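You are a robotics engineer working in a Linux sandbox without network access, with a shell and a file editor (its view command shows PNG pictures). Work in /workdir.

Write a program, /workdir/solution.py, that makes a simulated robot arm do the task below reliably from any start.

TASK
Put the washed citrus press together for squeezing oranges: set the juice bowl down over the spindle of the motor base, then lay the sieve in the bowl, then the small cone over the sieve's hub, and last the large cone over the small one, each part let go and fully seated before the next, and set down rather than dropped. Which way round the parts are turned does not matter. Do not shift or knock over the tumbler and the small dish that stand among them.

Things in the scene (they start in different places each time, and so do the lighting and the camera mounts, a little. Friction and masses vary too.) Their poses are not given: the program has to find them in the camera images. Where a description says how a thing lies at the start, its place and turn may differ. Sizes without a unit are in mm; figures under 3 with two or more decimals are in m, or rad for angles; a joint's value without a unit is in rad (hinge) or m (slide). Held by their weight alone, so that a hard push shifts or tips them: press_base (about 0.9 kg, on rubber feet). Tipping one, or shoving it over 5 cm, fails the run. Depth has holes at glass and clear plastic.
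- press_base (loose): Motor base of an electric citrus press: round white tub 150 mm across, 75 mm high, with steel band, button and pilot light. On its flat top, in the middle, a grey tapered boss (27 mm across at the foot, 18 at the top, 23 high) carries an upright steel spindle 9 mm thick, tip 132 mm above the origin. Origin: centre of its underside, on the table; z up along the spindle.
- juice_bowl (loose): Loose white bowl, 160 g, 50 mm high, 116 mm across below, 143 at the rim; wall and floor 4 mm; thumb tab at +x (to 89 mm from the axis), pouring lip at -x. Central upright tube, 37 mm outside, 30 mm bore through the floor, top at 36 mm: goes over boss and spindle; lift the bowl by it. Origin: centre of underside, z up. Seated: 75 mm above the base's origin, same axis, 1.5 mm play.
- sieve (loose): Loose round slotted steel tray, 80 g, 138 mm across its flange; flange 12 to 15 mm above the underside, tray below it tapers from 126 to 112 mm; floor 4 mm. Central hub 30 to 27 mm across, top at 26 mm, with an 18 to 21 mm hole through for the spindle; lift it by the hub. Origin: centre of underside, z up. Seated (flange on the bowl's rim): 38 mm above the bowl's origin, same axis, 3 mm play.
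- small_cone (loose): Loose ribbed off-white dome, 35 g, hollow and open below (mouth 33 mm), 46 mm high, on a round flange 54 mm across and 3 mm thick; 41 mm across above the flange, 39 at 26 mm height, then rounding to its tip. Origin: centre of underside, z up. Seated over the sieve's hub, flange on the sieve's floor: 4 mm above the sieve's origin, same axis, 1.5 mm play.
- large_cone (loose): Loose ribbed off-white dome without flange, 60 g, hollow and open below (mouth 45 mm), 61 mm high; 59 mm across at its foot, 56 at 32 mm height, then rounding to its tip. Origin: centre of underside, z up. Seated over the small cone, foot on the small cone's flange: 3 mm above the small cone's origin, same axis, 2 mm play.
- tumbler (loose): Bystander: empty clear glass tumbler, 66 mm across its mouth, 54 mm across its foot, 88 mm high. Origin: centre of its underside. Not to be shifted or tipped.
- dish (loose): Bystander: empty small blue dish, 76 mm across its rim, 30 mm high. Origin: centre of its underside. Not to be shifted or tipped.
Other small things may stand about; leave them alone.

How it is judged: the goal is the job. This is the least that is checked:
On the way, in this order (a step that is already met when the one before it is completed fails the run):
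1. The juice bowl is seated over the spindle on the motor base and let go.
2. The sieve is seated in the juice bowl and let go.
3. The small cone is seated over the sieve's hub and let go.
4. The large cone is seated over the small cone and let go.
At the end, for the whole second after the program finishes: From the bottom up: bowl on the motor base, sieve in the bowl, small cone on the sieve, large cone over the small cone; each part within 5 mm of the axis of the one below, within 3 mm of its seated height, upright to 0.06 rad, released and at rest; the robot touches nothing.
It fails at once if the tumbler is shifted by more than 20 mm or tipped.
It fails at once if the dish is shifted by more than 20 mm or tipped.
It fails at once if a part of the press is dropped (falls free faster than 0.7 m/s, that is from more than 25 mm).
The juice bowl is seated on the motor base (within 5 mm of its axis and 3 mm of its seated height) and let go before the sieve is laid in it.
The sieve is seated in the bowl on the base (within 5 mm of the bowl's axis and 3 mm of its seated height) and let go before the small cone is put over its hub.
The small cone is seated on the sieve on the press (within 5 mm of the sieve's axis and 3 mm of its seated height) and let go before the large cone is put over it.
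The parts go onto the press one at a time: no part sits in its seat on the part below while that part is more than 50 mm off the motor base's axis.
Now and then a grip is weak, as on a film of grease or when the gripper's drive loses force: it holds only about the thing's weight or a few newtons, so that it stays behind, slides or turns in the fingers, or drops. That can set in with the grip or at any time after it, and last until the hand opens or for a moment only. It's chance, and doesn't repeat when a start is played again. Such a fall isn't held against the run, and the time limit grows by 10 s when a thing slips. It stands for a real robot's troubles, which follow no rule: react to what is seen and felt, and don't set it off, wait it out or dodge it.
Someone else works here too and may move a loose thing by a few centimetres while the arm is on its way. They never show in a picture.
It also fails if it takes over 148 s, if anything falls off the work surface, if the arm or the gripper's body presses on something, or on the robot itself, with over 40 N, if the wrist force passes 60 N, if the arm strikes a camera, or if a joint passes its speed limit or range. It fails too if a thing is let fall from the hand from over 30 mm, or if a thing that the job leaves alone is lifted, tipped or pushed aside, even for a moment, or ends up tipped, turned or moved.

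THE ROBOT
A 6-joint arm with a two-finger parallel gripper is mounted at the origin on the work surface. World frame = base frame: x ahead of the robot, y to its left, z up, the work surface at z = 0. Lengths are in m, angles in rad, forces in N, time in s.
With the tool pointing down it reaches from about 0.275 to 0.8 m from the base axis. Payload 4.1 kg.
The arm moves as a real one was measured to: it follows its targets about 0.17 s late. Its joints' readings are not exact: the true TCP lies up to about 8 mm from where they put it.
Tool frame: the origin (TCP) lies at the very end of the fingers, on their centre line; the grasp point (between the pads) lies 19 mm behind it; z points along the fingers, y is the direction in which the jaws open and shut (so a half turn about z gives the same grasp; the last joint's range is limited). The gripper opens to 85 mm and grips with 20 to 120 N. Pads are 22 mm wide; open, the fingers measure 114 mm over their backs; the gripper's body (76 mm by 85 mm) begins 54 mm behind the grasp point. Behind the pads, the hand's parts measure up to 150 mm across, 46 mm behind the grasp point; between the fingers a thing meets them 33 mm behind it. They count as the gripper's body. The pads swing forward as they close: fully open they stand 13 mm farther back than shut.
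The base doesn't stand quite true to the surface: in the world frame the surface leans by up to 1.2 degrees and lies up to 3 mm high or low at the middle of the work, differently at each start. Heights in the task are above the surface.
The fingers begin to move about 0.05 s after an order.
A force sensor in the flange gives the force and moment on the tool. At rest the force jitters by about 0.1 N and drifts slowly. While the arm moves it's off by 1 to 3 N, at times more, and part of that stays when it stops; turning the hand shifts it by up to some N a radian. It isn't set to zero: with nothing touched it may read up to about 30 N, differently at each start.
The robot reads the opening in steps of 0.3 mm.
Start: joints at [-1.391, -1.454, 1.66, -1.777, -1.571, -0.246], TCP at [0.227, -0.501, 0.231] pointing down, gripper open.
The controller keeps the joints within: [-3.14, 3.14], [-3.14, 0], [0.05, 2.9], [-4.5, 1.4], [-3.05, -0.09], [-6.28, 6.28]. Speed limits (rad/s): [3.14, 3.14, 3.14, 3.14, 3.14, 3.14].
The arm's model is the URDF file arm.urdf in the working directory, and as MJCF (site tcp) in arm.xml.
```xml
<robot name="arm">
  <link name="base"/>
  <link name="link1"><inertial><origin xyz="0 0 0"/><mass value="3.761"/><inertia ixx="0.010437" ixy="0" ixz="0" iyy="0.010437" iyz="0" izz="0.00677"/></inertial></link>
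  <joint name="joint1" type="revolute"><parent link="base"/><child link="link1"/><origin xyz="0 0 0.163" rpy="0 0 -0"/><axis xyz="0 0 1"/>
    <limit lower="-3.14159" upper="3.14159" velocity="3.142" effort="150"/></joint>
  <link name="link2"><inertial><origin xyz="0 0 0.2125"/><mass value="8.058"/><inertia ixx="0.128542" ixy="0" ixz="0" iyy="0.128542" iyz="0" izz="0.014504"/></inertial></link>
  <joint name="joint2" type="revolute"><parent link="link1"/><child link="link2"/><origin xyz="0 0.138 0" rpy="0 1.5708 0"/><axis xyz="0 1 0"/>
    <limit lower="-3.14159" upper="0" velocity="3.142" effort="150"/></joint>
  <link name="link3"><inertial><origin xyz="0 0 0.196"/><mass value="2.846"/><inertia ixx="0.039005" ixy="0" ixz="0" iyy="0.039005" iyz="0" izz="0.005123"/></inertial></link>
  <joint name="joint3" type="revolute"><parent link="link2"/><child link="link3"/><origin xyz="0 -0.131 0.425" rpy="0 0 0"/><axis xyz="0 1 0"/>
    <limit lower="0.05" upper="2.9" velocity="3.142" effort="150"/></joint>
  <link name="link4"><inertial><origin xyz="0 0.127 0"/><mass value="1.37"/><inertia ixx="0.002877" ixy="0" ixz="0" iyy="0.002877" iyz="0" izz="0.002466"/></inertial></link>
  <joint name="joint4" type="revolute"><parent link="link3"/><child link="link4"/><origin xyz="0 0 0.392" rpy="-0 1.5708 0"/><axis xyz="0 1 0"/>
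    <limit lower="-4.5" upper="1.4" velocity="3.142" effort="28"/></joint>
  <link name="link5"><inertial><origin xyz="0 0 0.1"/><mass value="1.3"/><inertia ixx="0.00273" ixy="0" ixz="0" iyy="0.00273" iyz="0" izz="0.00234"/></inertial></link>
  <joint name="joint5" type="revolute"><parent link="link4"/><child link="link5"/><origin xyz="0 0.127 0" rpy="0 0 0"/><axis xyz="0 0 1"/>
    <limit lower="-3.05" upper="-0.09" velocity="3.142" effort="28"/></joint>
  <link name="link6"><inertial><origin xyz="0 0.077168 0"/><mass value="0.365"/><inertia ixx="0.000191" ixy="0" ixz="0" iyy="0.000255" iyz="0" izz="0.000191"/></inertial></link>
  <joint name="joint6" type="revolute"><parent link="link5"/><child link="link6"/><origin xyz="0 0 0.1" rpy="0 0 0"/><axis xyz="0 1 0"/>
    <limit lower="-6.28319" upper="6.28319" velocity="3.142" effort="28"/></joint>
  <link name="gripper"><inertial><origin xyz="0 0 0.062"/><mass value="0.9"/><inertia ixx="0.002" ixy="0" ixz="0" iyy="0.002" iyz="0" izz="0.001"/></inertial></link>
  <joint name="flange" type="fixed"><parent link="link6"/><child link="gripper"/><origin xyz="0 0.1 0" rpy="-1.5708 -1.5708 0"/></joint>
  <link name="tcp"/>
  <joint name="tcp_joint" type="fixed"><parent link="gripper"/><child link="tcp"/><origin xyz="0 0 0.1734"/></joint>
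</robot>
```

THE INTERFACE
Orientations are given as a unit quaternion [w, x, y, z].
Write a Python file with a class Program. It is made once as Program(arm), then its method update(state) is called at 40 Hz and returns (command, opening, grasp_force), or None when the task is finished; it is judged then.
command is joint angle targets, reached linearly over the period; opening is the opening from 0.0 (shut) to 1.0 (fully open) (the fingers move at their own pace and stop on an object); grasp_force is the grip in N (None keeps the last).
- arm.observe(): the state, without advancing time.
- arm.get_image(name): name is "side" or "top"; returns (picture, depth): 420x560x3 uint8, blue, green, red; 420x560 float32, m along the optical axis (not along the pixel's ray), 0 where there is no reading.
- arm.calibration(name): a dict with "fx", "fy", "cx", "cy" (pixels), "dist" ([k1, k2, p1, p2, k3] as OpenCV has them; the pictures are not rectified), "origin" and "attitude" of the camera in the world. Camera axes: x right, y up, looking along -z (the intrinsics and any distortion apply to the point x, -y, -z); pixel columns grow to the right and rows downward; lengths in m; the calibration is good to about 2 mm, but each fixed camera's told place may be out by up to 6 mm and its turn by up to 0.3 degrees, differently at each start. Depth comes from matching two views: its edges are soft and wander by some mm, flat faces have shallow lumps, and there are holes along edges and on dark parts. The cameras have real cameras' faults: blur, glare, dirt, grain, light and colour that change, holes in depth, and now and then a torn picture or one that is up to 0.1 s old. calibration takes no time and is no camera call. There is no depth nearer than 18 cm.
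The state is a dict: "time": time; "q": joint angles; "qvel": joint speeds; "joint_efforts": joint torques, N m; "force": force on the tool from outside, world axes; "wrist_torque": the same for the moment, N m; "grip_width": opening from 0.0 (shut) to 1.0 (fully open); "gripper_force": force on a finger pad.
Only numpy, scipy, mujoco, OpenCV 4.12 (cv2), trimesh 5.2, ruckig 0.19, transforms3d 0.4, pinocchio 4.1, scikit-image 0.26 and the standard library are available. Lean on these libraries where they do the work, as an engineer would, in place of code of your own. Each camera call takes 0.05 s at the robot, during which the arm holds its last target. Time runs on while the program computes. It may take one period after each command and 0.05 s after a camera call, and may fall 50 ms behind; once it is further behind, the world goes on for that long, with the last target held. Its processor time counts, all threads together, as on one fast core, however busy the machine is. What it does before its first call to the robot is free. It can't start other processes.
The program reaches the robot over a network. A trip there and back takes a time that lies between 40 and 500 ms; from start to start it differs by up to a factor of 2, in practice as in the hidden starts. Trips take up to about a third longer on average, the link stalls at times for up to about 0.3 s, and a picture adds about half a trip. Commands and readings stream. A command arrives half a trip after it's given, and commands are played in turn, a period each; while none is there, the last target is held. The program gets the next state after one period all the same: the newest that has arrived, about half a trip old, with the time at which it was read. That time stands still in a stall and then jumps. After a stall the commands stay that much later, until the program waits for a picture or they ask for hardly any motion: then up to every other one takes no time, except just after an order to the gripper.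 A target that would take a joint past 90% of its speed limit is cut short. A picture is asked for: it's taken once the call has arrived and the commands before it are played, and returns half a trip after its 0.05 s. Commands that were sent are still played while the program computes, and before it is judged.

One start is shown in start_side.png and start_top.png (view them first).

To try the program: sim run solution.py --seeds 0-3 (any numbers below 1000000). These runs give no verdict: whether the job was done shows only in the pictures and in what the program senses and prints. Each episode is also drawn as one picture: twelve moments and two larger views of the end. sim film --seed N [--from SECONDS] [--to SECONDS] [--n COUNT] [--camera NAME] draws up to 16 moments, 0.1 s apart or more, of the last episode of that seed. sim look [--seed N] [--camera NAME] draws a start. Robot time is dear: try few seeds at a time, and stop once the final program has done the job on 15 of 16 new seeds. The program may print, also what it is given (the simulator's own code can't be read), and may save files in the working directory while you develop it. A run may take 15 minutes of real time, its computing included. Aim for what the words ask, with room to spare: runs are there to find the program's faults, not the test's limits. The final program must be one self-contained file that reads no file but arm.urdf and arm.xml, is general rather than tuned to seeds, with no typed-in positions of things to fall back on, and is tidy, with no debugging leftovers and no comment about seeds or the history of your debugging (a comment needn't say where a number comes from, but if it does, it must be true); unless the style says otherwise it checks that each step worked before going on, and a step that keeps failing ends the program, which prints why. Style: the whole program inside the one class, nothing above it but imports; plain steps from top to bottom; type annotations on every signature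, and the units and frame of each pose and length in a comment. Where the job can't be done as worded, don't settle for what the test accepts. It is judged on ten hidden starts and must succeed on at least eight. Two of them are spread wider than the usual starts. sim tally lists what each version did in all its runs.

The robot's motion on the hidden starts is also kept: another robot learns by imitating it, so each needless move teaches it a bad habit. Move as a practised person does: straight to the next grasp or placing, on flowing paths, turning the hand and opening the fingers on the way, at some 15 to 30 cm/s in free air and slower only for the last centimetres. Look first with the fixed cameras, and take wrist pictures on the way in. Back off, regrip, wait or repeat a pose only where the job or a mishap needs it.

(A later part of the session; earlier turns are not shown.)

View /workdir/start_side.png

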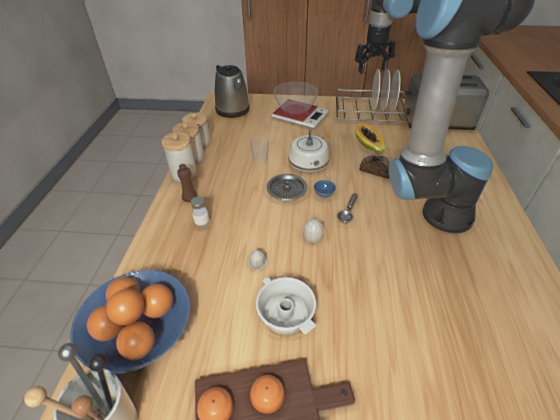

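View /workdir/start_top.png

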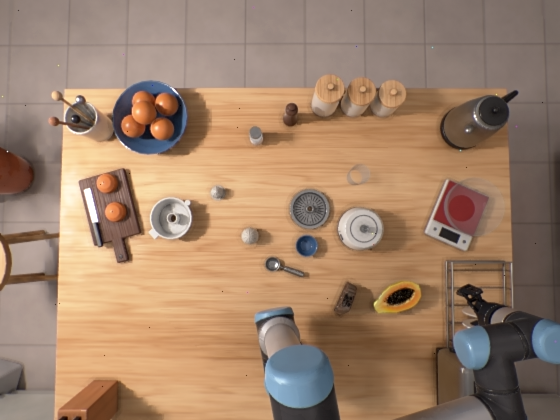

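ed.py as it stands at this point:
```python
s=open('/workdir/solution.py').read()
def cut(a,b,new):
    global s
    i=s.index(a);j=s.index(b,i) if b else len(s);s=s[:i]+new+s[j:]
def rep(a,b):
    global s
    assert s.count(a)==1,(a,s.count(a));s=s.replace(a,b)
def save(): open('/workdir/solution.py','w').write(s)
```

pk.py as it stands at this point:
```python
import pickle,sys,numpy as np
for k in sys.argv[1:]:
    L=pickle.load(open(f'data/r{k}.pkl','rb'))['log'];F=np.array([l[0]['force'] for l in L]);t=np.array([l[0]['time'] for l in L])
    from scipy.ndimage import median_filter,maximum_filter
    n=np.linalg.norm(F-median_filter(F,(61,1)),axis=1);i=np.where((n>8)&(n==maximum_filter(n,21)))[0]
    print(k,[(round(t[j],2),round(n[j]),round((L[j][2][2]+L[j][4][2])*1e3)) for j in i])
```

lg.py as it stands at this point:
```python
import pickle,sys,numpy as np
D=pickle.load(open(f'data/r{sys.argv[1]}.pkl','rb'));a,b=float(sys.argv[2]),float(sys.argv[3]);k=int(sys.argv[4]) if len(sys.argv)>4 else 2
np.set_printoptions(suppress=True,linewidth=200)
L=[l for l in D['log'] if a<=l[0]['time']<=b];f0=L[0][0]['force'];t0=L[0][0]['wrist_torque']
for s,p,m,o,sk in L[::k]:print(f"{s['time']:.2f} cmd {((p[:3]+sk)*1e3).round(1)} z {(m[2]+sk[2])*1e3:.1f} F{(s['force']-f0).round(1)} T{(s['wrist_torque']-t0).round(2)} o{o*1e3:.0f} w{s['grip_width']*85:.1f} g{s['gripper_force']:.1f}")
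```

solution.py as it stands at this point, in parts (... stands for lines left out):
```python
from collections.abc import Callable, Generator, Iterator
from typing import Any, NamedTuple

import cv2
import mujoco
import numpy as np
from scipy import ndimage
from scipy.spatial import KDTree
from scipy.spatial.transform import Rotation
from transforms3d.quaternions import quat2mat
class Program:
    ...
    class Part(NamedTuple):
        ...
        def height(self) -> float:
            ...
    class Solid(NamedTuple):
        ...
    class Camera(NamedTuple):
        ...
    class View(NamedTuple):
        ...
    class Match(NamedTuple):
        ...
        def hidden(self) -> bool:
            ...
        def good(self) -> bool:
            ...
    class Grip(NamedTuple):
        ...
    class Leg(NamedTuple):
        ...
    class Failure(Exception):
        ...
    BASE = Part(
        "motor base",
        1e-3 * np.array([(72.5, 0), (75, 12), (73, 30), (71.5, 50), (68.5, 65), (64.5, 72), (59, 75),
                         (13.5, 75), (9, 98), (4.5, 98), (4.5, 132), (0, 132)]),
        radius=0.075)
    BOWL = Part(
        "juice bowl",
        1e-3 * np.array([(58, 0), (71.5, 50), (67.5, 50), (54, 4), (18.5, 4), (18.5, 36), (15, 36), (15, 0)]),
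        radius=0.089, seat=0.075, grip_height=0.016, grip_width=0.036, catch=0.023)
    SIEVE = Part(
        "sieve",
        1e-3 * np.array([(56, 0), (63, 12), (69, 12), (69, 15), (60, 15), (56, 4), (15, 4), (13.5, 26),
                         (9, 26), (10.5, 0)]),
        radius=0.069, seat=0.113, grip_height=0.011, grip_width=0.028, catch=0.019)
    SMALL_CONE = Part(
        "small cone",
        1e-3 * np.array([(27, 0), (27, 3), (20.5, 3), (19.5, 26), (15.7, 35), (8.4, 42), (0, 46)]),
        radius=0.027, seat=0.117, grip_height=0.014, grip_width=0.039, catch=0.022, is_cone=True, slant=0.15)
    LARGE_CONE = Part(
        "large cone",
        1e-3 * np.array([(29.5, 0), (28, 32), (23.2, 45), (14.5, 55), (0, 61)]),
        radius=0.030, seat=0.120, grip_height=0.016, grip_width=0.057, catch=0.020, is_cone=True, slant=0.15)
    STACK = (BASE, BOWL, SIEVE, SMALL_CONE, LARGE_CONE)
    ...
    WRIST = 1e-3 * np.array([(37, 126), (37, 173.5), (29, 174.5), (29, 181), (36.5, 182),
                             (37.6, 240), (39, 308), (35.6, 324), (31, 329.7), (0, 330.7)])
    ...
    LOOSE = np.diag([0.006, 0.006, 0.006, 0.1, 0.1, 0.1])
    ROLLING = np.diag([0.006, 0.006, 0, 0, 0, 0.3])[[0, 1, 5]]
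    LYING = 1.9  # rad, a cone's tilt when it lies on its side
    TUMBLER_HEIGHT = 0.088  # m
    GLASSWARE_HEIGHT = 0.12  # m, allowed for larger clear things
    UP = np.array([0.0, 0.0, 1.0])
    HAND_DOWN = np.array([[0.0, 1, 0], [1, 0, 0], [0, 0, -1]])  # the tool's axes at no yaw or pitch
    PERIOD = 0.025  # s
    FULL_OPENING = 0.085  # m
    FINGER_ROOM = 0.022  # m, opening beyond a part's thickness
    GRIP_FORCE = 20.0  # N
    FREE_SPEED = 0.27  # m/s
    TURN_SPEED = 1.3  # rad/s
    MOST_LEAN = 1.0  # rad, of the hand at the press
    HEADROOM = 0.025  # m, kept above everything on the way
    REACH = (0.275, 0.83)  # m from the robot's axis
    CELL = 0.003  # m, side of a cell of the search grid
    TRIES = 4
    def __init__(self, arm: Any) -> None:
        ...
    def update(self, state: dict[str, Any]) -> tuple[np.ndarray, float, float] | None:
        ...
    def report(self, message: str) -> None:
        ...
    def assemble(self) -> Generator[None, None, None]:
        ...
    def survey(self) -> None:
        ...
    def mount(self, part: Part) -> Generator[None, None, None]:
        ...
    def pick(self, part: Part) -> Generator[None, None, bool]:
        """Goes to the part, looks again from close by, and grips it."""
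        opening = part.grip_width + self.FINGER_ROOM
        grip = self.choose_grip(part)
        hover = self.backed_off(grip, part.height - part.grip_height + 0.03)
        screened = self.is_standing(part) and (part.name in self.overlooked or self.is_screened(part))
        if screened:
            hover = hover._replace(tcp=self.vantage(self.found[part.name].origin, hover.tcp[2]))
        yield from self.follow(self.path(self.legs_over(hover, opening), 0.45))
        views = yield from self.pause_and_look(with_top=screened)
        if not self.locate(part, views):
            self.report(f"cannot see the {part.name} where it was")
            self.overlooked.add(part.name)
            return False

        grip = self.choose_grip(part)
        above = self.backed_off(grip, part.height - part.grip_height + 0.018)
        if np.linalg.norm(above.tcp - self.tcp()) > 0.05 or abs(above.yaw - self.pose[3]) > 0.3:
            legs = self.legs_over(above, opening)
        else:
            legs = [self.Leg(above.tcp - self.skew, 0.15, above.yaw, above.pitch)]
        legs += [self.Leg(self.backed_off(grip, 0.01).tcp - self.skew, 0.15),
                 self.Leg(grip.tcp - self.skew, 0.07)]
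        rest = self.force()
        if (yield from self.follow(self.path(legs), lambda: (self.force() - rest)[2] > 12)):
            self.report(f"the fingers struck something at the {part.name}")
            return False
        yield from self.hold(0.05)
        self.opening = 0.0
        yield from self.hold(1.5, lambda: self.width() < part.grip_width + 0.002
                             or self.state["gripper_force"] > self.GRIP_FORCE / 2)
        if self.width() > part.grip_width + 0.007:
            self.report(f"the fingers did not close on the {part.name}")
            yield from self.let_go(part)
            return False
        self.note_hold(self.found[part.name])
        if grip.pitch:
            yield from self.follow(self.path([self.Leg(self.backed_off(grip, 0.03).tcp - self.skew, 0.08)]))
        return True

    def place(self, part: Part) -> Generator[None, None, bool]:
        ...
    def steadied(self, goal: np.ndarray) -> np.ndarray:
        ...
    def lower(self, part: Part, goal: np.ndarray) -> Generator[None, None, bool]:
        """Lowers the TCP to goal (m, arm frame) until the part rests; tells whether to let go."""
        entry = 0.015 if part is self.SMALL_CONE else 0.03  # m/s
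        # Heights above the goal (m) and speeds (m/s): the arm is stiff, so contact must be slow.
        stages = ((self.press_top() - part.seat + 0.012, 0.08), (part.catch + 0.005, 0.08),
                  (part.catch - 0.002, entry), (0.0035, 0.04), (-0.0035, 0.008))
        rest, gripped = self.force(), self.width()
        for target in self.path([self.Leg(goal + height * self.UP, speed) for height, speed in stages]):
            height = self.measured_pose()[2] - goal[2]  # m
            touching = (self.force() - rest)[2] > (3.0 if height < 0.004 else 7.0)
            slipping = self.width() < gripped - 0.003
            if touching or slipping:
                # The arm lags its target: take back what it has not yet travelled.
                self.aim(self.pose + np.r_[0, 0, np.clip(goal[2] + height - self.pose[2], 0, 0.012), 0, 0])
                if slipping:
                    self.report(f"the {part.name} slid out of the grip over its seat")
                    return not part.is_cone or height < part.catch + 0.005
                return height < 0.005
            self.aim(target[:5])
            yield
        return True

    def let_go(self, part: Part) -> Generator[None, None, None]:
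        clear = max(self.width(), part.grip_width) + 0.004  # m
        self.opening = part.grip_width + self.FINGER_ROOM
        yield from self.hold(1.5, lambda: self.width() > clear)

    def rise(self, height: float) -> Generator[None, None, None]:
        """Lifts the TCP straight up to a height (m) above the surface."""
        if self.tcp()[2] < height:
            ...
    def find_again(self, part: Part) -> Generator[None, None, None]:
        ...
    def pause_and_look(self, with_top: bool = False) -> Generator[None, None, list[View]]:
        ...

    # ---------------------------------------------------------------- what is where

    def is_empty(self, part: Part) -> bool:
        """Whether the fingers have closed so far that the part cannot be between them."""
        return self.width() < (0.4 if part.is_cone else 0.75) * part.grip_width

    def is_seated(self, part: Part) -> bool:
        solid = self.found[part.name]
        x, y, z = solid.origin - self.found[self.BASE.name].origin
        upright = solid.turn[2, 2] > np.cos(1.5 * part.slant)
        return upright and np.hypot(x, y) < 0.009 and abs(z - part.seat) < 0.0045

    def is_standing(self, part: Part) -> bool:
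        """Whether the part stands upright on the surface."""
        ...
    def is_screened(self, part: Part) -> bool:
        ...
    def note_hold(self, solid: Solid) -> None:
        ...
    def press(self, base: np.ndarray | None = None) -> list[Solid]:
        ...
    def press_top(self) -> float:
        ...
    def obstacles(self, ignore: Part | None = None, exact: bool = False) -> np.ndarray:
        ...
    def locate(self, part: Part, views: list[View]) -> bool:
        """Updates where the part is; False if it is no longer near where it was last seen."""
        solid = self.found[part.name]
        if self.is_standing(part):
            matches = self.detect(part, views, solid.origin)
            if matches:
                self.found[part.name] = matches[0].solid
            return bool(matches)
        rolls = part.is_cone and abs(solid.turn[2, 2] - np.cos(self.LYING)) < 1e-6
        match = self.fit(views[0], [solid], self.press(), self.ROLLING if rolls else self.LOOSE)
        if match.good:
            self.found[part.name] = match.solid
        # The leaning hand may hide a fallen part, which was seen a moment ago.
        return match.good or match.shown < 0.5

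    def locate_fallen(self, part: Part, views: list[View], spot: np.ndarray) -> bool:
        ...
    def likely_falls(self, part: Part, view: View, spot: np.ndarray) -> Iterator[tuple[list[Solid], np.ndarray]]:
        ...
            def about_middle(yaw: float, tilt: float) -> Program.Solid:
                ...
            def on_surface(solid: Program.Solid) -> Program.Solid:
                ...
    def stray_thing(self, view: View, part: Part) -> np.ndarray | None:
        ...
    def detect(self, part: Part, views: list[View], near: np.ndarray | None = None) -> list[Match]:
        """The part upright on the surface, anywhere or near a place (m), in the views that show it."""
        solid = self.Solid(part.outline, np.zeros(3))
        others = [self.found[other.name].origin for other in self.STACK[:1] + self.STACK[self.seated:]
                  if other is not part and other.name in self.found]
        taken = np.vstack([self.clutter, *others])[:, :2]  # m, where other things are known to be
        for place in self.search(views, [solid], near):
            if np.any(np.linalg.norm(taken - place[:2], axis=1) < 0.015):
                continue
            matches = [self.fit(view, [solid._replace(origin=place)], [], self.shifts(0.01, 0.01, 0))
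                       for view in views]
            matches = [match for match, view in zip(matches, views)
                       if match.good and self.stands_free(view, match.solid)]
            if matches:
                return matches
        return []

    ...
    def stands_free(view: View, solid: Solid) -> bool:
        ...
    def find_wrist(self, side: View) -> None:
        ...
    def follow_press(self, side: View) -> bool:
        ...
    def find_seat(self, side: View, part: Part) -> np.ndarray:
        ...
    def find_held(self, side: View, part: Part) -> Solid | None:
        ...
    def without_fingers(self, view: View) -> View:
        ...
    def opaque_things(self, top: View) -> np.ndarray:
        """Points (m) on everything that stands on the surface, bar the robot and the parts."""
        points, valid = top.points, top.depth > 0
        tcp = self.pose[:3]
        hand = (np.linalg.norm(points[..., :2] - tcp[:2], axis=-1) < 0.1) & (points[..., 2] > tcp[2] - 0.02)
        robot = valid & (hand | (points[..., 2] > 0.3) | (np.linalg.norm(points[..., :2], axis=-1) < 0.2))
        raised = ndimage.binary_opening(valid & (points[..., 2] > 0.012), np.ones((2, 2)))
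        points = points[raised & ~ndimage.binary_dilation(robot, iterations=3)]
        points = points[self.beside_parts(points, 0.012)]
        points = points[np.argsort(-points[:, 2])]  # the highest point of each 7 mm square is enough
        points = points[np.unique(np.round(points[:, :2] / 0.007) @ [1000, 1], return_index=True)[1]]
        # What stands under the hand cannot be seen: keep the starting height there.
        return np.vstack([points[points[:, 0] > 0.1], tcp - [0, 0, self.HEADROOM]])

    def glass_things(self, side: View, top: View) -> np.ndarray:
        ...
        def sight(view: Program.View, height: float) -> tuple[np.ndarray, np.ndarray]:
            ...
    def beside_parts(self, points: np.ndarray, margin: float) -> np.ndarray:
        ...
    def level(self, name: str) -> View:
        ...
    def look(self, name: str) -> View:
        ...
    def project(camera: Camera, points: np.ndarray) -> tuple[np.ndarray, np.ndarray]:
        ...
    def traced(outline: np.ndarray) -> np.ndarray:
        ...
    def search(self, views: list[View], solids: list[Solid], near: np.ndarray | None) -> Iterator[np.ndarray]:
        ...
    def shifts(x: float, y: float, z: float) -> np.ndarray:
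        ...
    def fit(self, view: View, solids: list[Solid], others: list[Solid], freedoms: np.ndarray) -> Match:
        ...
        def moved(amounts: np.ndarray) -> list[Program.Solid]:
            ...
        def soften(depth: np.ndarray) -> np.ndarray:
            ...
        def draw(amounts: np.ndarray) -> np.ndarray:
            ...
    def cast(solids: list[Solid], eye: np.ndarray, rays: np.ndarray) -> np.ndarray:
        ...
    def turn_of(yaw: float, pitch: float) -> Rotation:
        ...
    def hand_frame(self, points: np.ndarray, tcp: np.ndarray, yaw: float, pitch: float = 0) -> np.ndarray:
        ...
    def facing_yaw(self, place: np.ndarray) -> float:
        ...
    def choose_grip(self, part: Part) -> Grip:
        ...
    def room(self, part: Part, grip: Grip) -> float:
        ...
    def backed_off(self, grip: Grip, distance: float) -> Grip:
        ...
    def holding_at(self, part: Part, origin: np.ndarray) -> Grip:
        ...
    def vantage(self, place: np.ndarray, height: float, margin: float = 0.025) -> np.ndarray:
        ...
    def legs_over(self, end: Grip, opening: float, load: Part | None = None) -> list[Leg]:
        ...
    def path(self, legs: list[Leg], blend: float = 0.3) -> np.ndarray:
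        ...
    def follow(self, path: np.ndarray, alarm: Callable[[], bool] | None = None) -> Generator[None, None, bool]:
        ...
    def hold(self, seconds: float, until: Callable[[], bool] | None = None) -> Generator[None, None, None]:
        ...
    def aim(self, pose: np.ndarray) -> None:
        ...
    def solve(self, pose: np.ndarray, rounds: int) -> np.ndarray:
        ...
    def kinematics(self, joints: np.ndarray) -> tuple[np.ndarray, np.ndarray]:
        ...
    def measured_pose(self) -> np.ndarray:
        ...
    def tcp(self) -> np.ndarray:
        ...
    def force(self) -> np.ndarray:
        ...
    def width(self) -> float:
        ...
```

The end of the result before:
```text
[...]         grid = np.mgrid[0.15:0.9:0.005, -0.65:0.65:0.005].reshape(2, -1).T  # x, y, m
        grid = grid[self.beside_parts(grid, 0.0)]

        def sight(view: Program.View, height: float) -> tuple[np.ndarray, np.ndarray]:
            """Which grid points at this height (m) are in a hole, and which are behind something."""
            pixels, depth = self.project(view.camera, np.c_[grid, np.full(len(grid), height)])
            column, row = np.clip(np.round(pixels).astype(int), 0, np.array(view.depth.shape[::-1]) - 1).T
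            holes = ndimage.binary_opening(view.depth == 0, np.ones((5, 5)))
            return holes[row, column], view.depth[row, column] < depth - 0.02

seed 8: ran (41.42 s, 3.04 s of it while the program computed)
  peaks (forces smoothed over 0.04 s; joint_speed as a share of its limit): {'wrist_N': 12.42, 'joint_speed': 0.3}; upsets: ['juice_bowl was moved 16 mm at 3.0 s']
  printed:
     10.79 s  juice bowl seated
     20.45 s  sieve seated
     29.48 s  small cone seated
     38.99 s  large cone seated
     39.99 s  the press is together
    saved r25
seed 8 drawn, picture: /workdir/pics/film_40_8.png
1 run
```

```bash
cd /workdir; python3 - <<'E'
from ed import *
rep('''            if matches:
                self.found[part.name] = matches[0].solid
            return bool(matches)''','''            if matches:
                self.found[part.name] = max(matches, key=lambda match: match.shown).solid
            return bool(matches)''')
rep("abs(solid.turn[2, 2] - np.cos(self.LYING)) < 1e-6","np.isclose(solid.turn[2, 2], np.cos(self.LYING))")
rep("        tcp = self.pose[:3]\n","        tcp = self.tcp()\n")
rep('''    def let_go(self, part: Part) -> Generator[None, None, None]:
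''','''    def let_go(self, part: Part) -> Generator[None, None, None]:
        """Opens the fingers and waits until they are clear of the part."""
''')
rep('''    def is_seated(self, part: Part) -> bool:
''','''    def is_seated(self, part: Part) -> bool:
        """Whether the part was last seen in its seat, as closely as a picture can tell."""
''')
save()
E
cat > ends.py <<'E'
import sys,glob,cv2,numpy as np,os
o=[]
for s in sys.argv[1:]:
    im=cv2.imread(max(glob.glob(f'pics/film_*_{s}.png'),key=os.path.getmtime))
    a=np.hstack([cv2.resize(im[:225,:300],(400,300))[30:270,70:330],im[725:1045,740:1060][:,:]][1:]);a=cv2.resize(a,None,fx=1.5,fy=1.5,interpolation=cv2.INTER_CUBIC)
    b=cv2.resize(im[:225,:300][25:185,70:230],(480,480),interpolation=cv2.INTER_CUBIC);cv2.putText(b,s,(5,25),0,.9,(0,255,255),2);o.append(np.vstack([b,a]))
cv2.imwrite('o.png',np.hstack(o))
E
sim run solution.py --seeds 100-103; python3 ends.py 100 101 102 103
```

View /workdir/o.png

```text
seed 100: ran (43.3 s, 2.67 s of it while the program computed)
  peaks (forces smoothed over 0.04 s; joint_speed as a share of its limit): {'wrist_N': 13.54, 'joint_speed': 0.21}
  printed:
     11.02 s  juice bowl seated
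     21.11 s  sieve seated
     30.78 s  small cone seated
     40.87 s  large cone seated
     41.89 s  the press is together
seed 101: ran (39.63 s, 2.54 s of it while the program computed)
  peaks (forces smoothed over 0.04 s; joint_speed as a share of its limit): {'wrist_N': 11.95, 'joint_speed': 0.51}
  printed:
     12.35 s  juice bowl seated
     20.28 s  sieve seated
     29.27 s  small cone seated
     37.20 s  large cone seated
     38.23 s  the press is together
seed 102: ran (39.54 s, 2.62 s of it while the program computed)
  peaks (forces smoothed over 0.04 s; joint_speed as a share of its limit): {'wrist_N': 13.96, 'joint_speed': 0.24}; upsets: ['juice_bowl was moved 26 mm at 2.9 s']
  printed:
     11.38 s  juice bowl seated
     19.52 s  sieve seated
     27.30 s  small cone seated
     37.07 s  large cone seated
     38.12 s  the press is together
seed 103: ran (40.28 s, 2.66 s of it while the program computed)
  peaks (forces smoothed over 0.04 s; joint_speed as a share of its limit): {'wrist_N': 10.65, 'joint_speed': 0.24}; upsets: ['juice_bowl was moved 18 mm at 3.7 s']
  printed:
     10.96 s  juice bowl seated
     20.47 s  sieve seated
     29.63 s  small cone seated
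     37.88 s  large cone seated
     38.91 s  the press is together
seed 100 drawn, picture: /workdir/pics/film_44_100.png
seed 101 drawn, picture: /workdir/pics/film_44_101.png
seed 102 drawn, picture: /workdir/pics/film_44_102.png
seed 103 drawn, picture: /workdir/pics/film_44_103.png
4 run
```

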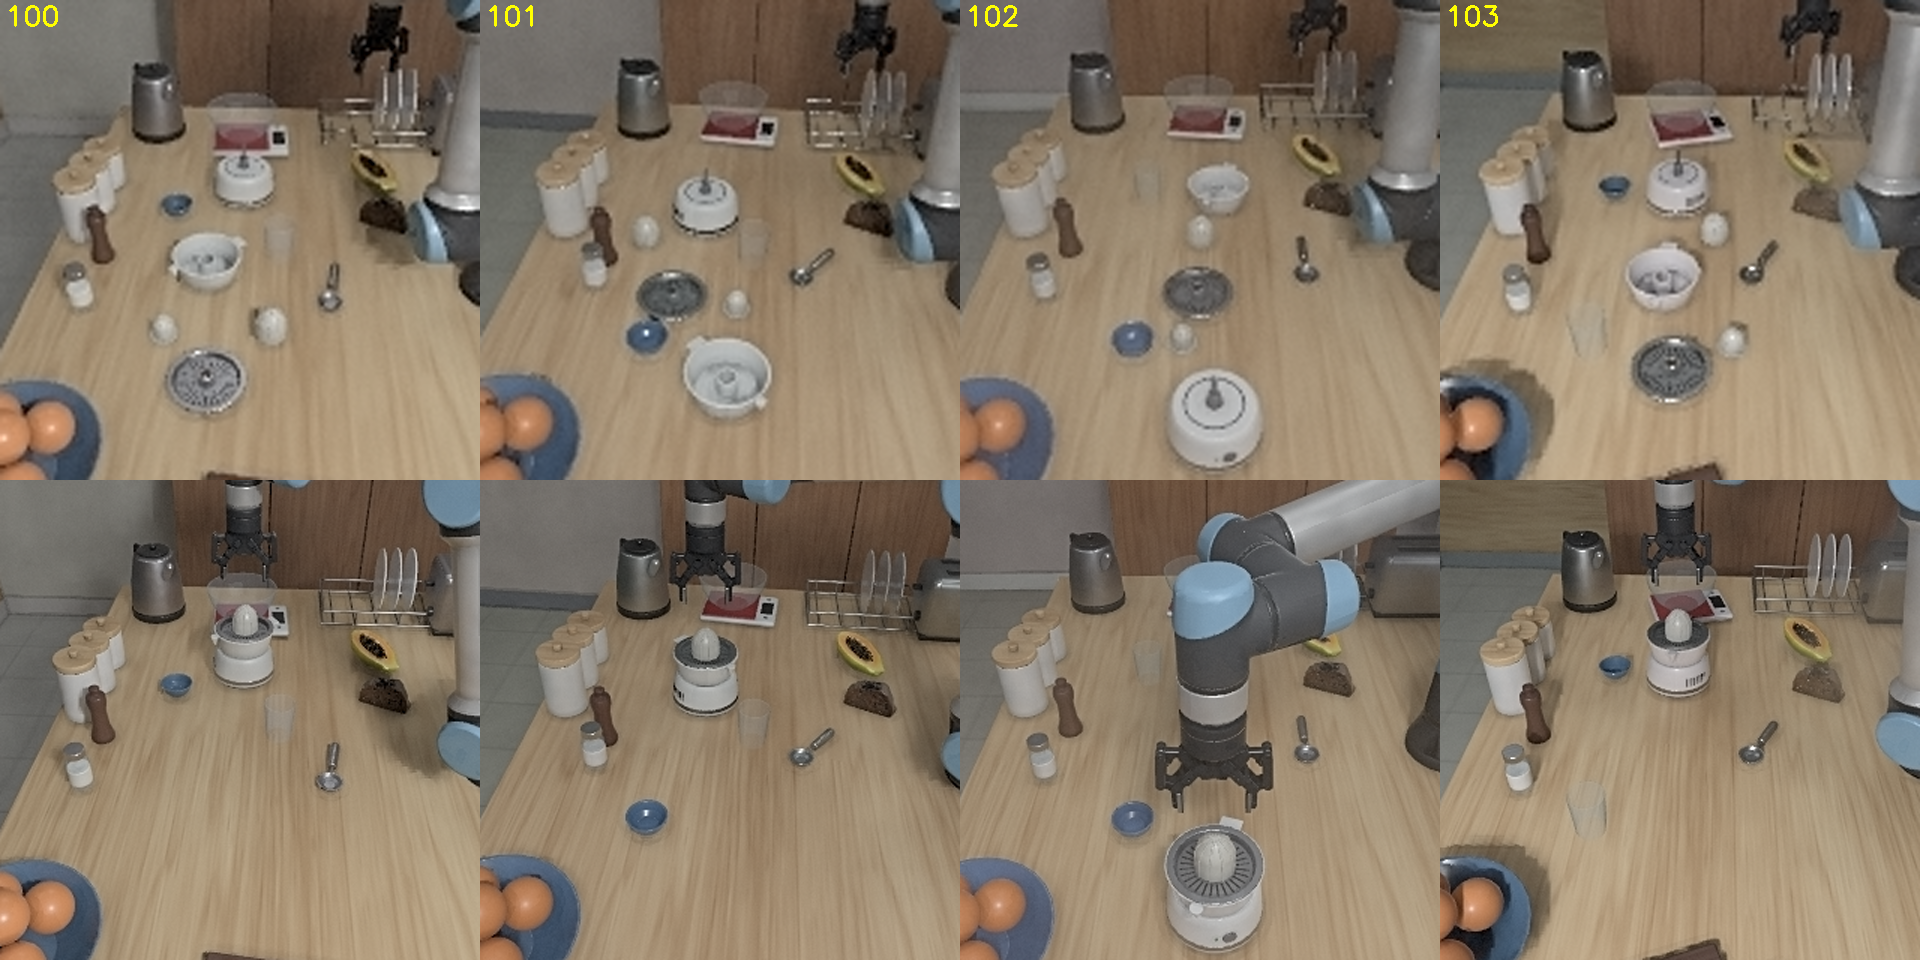

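```bash
cd /workdir; sim run solution.py --seeds 104-107 | grep -v drawn; python3 ends.py 104 105 106 107
```

View /workdir/o.png

```text
seed 104: ran (36.73 s, 2.6 s of it while the program computed)
  peaks (forces smoothed over 0.04 s; joint_speed as a share of its limit): {'wrist_N': 8.88, 'joint_speed': 0.21}
  printed:
     10.21 s  juice bowl seated
     18.45 s  sieve seated
     26.38 s  small cone seated
     34.33 s  large cone seated
     35.36 s  the press is together
seed 105: ran (44.71 s, 2.59 s of it while the program computed)
  peaks (forces smoothed over 0.04 s; joint_speed as a share of its limit): {'wrist_N': 42.68, 'joint_speed': 0.23}; upsets: ['juice_bowl was moved 29 mm at 3.8 s']
  printed:
     12.37 s  juice bowl seated
     23.44 s  sieve seated
     34.09 s  small cone seated
     42.25 s  large cone seated
     43.27 s  the press is together
seed 106: ran (48.65 s, 4.01 s of it while the program computed)
  peaks (forces smoothed over 0.04 s; joint_speed as a share of its limit): {'wrist_N': 13.32, 'joint_speed': 0.22}
  printed:
     11.65 s  juice bowl seated
     17.07 s  the sieve slipped out of the fingers
     27.51 s  sieve seated
     37.77 s  small cone seated
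     46.27 s  large cone seated
     47.27 s  the press is together
seed 107: ran (39.38 s, 2.42 s of it while the program computed)
  peaks (forces smoothed over 0.04 s; joint_speed as a share of its limit): {'wrist_N': 14.57, 'joint_speed': 0.24}
  printed:
     12.72 s  juice bowl seated
     20.63 s  sieve seated
     28.63 s  small cone seated
     36.97 s  large cone seated
     37.97 s  the press is together
4 run
```

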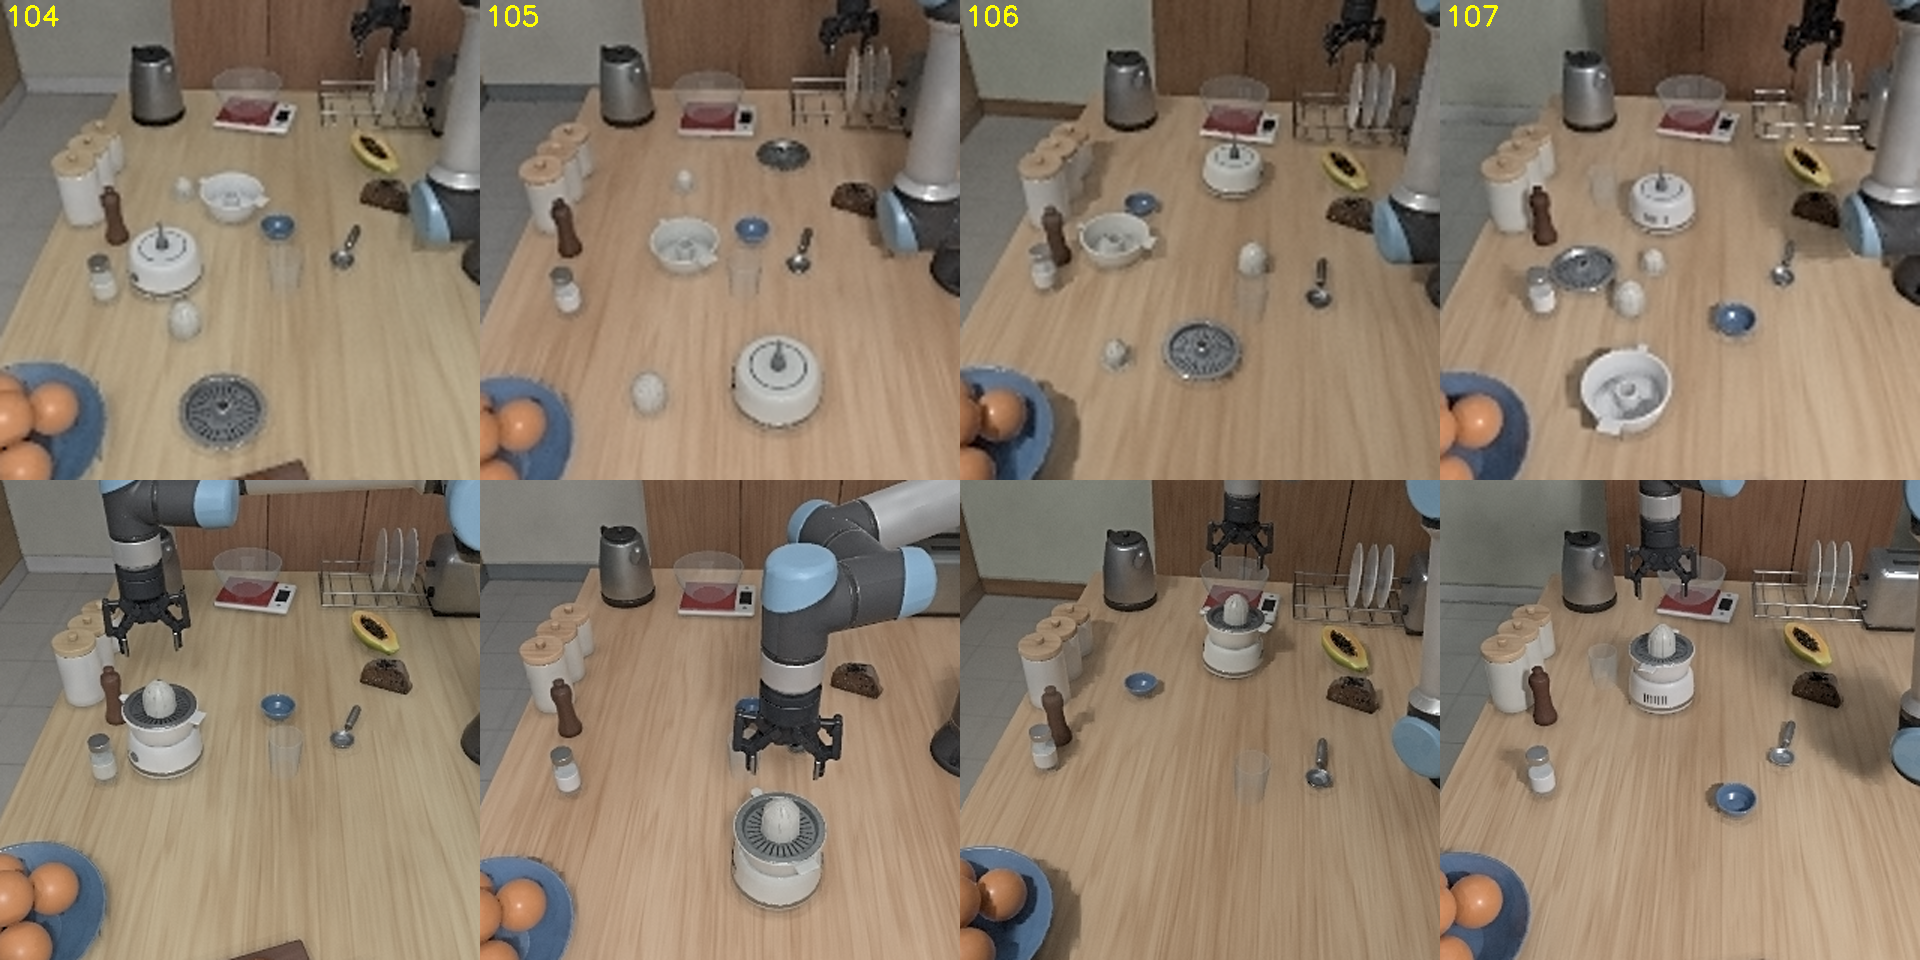

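```bash
cd /workdir; cat solution.py wrap.txt > dev.py; sim run dev.py --seeds 105 | grep -v "wristx\|basex"; python3 pk.py 26
```

```text
seed 105: ran (44.13 s, 2.39 s of it while the program computed)
  peaks (forces smoothed over 0.04 s; joint_speed as a share of its limit): {'wrist_N': 22.08, 'joint_speed': 0.23}; upsets: ['juice_bowl was moved 29 mm at 3.7 s']
  printed:
       4.67 fit juice bowlx1 [596.1 -16.9   0. ] d[ 0.7 -3.6  0. ] tilt 0.0 a0.95 c0.92
       8.72 fit juice bowlx1 [393.  295.  156.9] d[-2.8 -2.  -0.6] tilt 0.8 a0.94 c0.56
       11.87 fit juice bowlx1 [390.4 298.8  75.6] d[-1.2  1.9  0.6] tilt 0.7 a0.84 c0.48
     11.87 s  juice bowl seated
       15.85 fit sievex1 [ 359.6 -417.5    0. ] d[ 1.3 -0.   0. ] tilt 0.0 a0.94 c0.99
       20.71 fit sievex1 [390.8 289.5 156.3] d[-2.7 -1.2 -1.1] tilt 0.9 a0.98 c0.67
       22.98 fit sievex1 [391.7 299.3 113.4] d[0.4 2.  0.4] tilt 1.0 a0.93 c0.82
     22.98 s  sieve seated
       26.42 fit small conex1 [ 600.9 -289.6    0. ] d[-0.1  0.2  0. ] tilt 0.0 a0.99 c0.95
       31.06 fit sievex1 [392.4 298.1 113. ] d[1.  0.5 0. ] tilt 0.0 a0.98 c0.82
       31.06 fit small conex1 [395.7 294.7 165.4] d[-1.9  0.4 -1. ] tilt 1.9 a1.00 c0.80
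       33.57 fit small conex1 [391.6 299.5 117. ] d[-0.8  1.5 -0. ] tilt 0.4 a1.00 c0.99
     33.57 s  small cone seated
       35.62 fit large conex1 [601.4 318.    0. ] d[-0.1 -0.3  0. ] tilt 0.0 a0.99 c0.99
       39.02 fit small conex1 [392.4 299.4 117. ] d[0.6 1.5 0. ] tilt 0.0 a0.94 c0.87
       39.02 fit large conex1 [392.4 297.2 189.7] d[-2.7 -1.6  0.9] tilt 1.0 a1.00 c0.79
       41.67 fit large conex1 [390.4 298.8 121.3] d[-2.  -0.6  1.3] tilt 1.1 a1.00 c0.97
     41.67 s  large cone seated
     42.70 s  the press is together
    saved r26
seed 105 drawn, picture: /workdir/pics/film_49_105.png
1 run
26 [(np.float64(6.1), 8, 16), (np.float64(11.12), 14, 92), (np.float64(17.02), 13, 11), (np.float64(22.65), 18, 125), (np.float64(33.27), 18, 133), (np.float64(36.98), 14, 16), (np.float64(41.35), 18, 135)]
```

```bash
cd /workdir; python3 - <<'E'
from ed import *
cut("        rest, gripped = self.force(), self.width()","    def let_go(",'''        targets = deque(self.path([self.Leg(goal + height * self.UP, speed) for height, speed in stages]))
        rest, gripped = self.force(), self.width()
        deadline = self.state["time"] + len(targets) * self.PERIOD + 3.0  # s
        while targets and self.state["time"] < deadline:
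            level = self.measured_pose()[2]  # m, arm frame
            height = level - goal[2]  # m
            touching = (self.force() - rest)[2] > (2.5 if height < 0.004 else 7.0)
            slipping = self.width() < gripped - 0.003
            if touching or slipping:
                # The arm lags its target: take back what it has not yet travelled.
                self.aim(self.pose + np.r_[0, 0, np.clip(level - self.pose[2], 0, 0.012), 0, 0])
                if slipping:
                    self.report(f"the {part.name} slid out of the grip over its seat")
                    return not part.is_cone or height < part.catch + 0.005
                return height < 0.005
            # Near the seat the target stays close to the last reading, even if the link stalls.
            if targets[0][2] > min(goal[2] + 0.003, level - 0.0023):
                self.aim(targets.popleft()[:5])
            yield
        return not targets

''')
rep("from collections.abc","from collections import deque\nfrom collections.abc")
rep("yield from self.hold(0.05)","yield from self.hold(0.125)")
save()
E
cat solution.py wrap.txt > dev.py; echo VERB=0 >> dev.py; sim run dev.py --seeds 105; python3 pk.py 27; t=$(python3 pk.py 27 | grep -o '[0-9.]*), [0-9]*, 9[0-9]' | head -1 | cut -d')' -f1); python3 lg.py 27 $(python3 -c "print($t-1.4,$t+.2)") 2
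```

```text
seed 105: ran (45.52 s, 2.55 s of it while the program computed)
  peaks (forces smoothed over 0.04 s; joint_speed as a share of its limit): {'wrist_N': 18.47, 'joint_speed': 0.23}; upsets: ['juice_bowl was moved 29 mm at 3.7 s']
  printed:
     12.29 s  juice bowl seated
     23.72 s  sieve seated
     34.71 s  small cone seated
     43.06 s  large cone seated
     44.08 s  the press is together
    saved r27
seed 105 drawn, picture: /workdir/pics/film_50_105.png
1 run
27 [(np.float64(11.88), 21, 91), (np.float64(17.52), 11, 11), (np.float64(23.42), 18, 124), (np.float64(34.41), 16, 133), (np.float64(38.23), 13, 16), (np.float64(42.73), 15, 135)]
10.48 cmd [394.4 298.9  95.2] z 106.6 F[0. 0. 0.] T[0. 0. 0.] o0 w36.5 g20.2
10.53 cmd [394.4 298.9  94.3] z 104.7 F[0.8 0.4 0.1] T[ 0.   -0.   -0.02] o0 w36.5 g20.2
10.58 cmd [394.4 298.9  94.3] z 102.7 F[0.7 0.3 0. ] T[-0.01  0.   -0.01] o0 w36.5 g20.2
10.63 cmd [394.4 298.9  94.3] z 100.7 F[ 0.4 -0.6 -1.4] T[ 0.01 -0.01 -0.01] o0 w36.5 g20.2
10.68 cmd [394.4 298.9  94.3] z 98.9 F[ 0.1  0.9 -1.2] T[ 0.01 -0.01 -0.  ] o0 w36.5 g20.2
10.73 cmd [394.4 298.9  94.3] z 97.3 F[ 0.2  0.3 -1.3] T[ 0.   -0.   -0.01] o0 w36.5 g20.2
10.78 cmd [394.4 298.9  94. ] z 96.0 F[ 0.7 -0.2 -1.6] T[-0.    0.01 -0.  ] o0 w36.5 g20.2
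10.83 cmd [394.4 298.9  93.6] z 95.2 F[ 0.9 -0.  -1.2] T[ 0.01  0.   -0.01] o0 w36.5 g20.2
10.88 cmd [394.4 298.9  93.2] z 94.8 F[ 0.9  0.  -1.5] T[ 0.01  0.   -0.01] o0 w36.5 g20.2
10.93 cmd [394.4 298.9  92.8] z 94.5 F[ 0.6  0.3 -1. ] T[-0.    0.   -0.01] o0 w36.5 g20.2
10.98 cmd [394.4 298.9  92.4] z 94.4 F[ 0.4  0.2 -1. ] T[ 0. -0.  0.] o0 w36.5 g20.2
11.03 cmd [394.4 298.9  92. ] z 94.2 F[ 0.7  0.3 -1.1] T[0.   0.01 0.01] o0 w36.5 g20.2
11.08 cmd [394.4 298.9  91.6] z 93.9 F[ 0.5  0.2 -0.6] T[-0.    0.   -0.01] o0 w36.5 g20.2
11.12 cmd [394.4 298.9  91.4] z 93.6 F[ 0.7  0.4 -1. ] T[ 0.01  0.   -0.  ] o0 w36.5 g20.2
11.12 cmd [394.4 298.9  91.4] z 93.6 F[ 0.7  0.4 -1. ] T[ 0.01  0.   -0.  ] o0 w36.5 g20.2
11.12 cmd [394.4 298.9  91.4] z 93.6 F[ 0.7  0.4 -1. ] T[ 0.01  0.   -0.  ] o0 w36.5 g20.2
11.12 cmd [394.4 298.9  91.4] z 93.6 F[ 0.7  0.4 -1. ] T[ 0.01  0.   -0.  ] o0 w36.5 g20.2
11.12 cmd [394.4 298.9  91.4] z 93.6 F[ 0.7  0.4 -1. ] T[ 0.01  0.   -0.  ] o0 w36.5 g20.2
11.38 cmd [394.4 298.9  91.2] z 91.9 F[ 0.9  0.  -0.6] T[-0.01  0.01  0.  ] o0 w36.5 g20.2
11.43 cmd [394.4 298.9  90.8] z 91.8 F[ 0.8  0.2 -0.5] T[-0.01  0.    0.01] o0 w36.5 g20.2
11.48 cmd [394.4 298.9  90.4] z 91.8 F[ 0.7  0.1 -0.6] T[-0.01  0.02  0.  ] o0 w36.5 g20.3
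11.53 cmd [394.4 298.9  90. ] z 91.7 F[ 0.5 -0.2 -0. ] T[-0.02  0.02  0.  ] o0 w36.5 g20.3
11.58 cmd [394.4 298.9  89.6] z 91.6 F[ 1.  -0.1  0.3] T[-0.04  0.02  0.  ] o0 w36.5 g20.3
11.63 cmd [394.4 298.9  91.5] z 91.5 F[ 0.6 -0.2  1.6] T[-0.07  0.1   0.01] o58 w36.5 g20.4
11.68 cmd [394.4 298.9  91.5] z 91.5 F[-0.2 -0.5  2.9] T[-0.12  0.23 -0.  ] o58 w36.5 g20.5
11.73 cmd [394.4 298.9  91.5] z 91.4 F[-1.  -0.7  6.4] T[-0.24  0.51 -0.01] o58 w36.5 g20.8
11.78 cmd [394.4 298.9  91.5] z 91.3 F[-1.8 -1.1 10.5] T[-0.38  0.86  0.  ] o58 w36.5 g21.0
11.83 cmd [394.4 298.9  91.5] z 91.2 F[-3.5 -1.9 14.8] T[-0.53  1.23 -0.01] o58 w36.5 g21.4
11.88 cmd [394.4 298.9  91.5] z 91.1 F[-4.6 -2.5 19.9] T[-0.71  1.64 -0.01] o58 w36.5 g21.7
11.93 cmd [394.4 298.9  91.5] z 91.0 F[0.8 0.2 0. ] T[-0.02  0.01 -0.  ] o58 w40.0 g0.0
```

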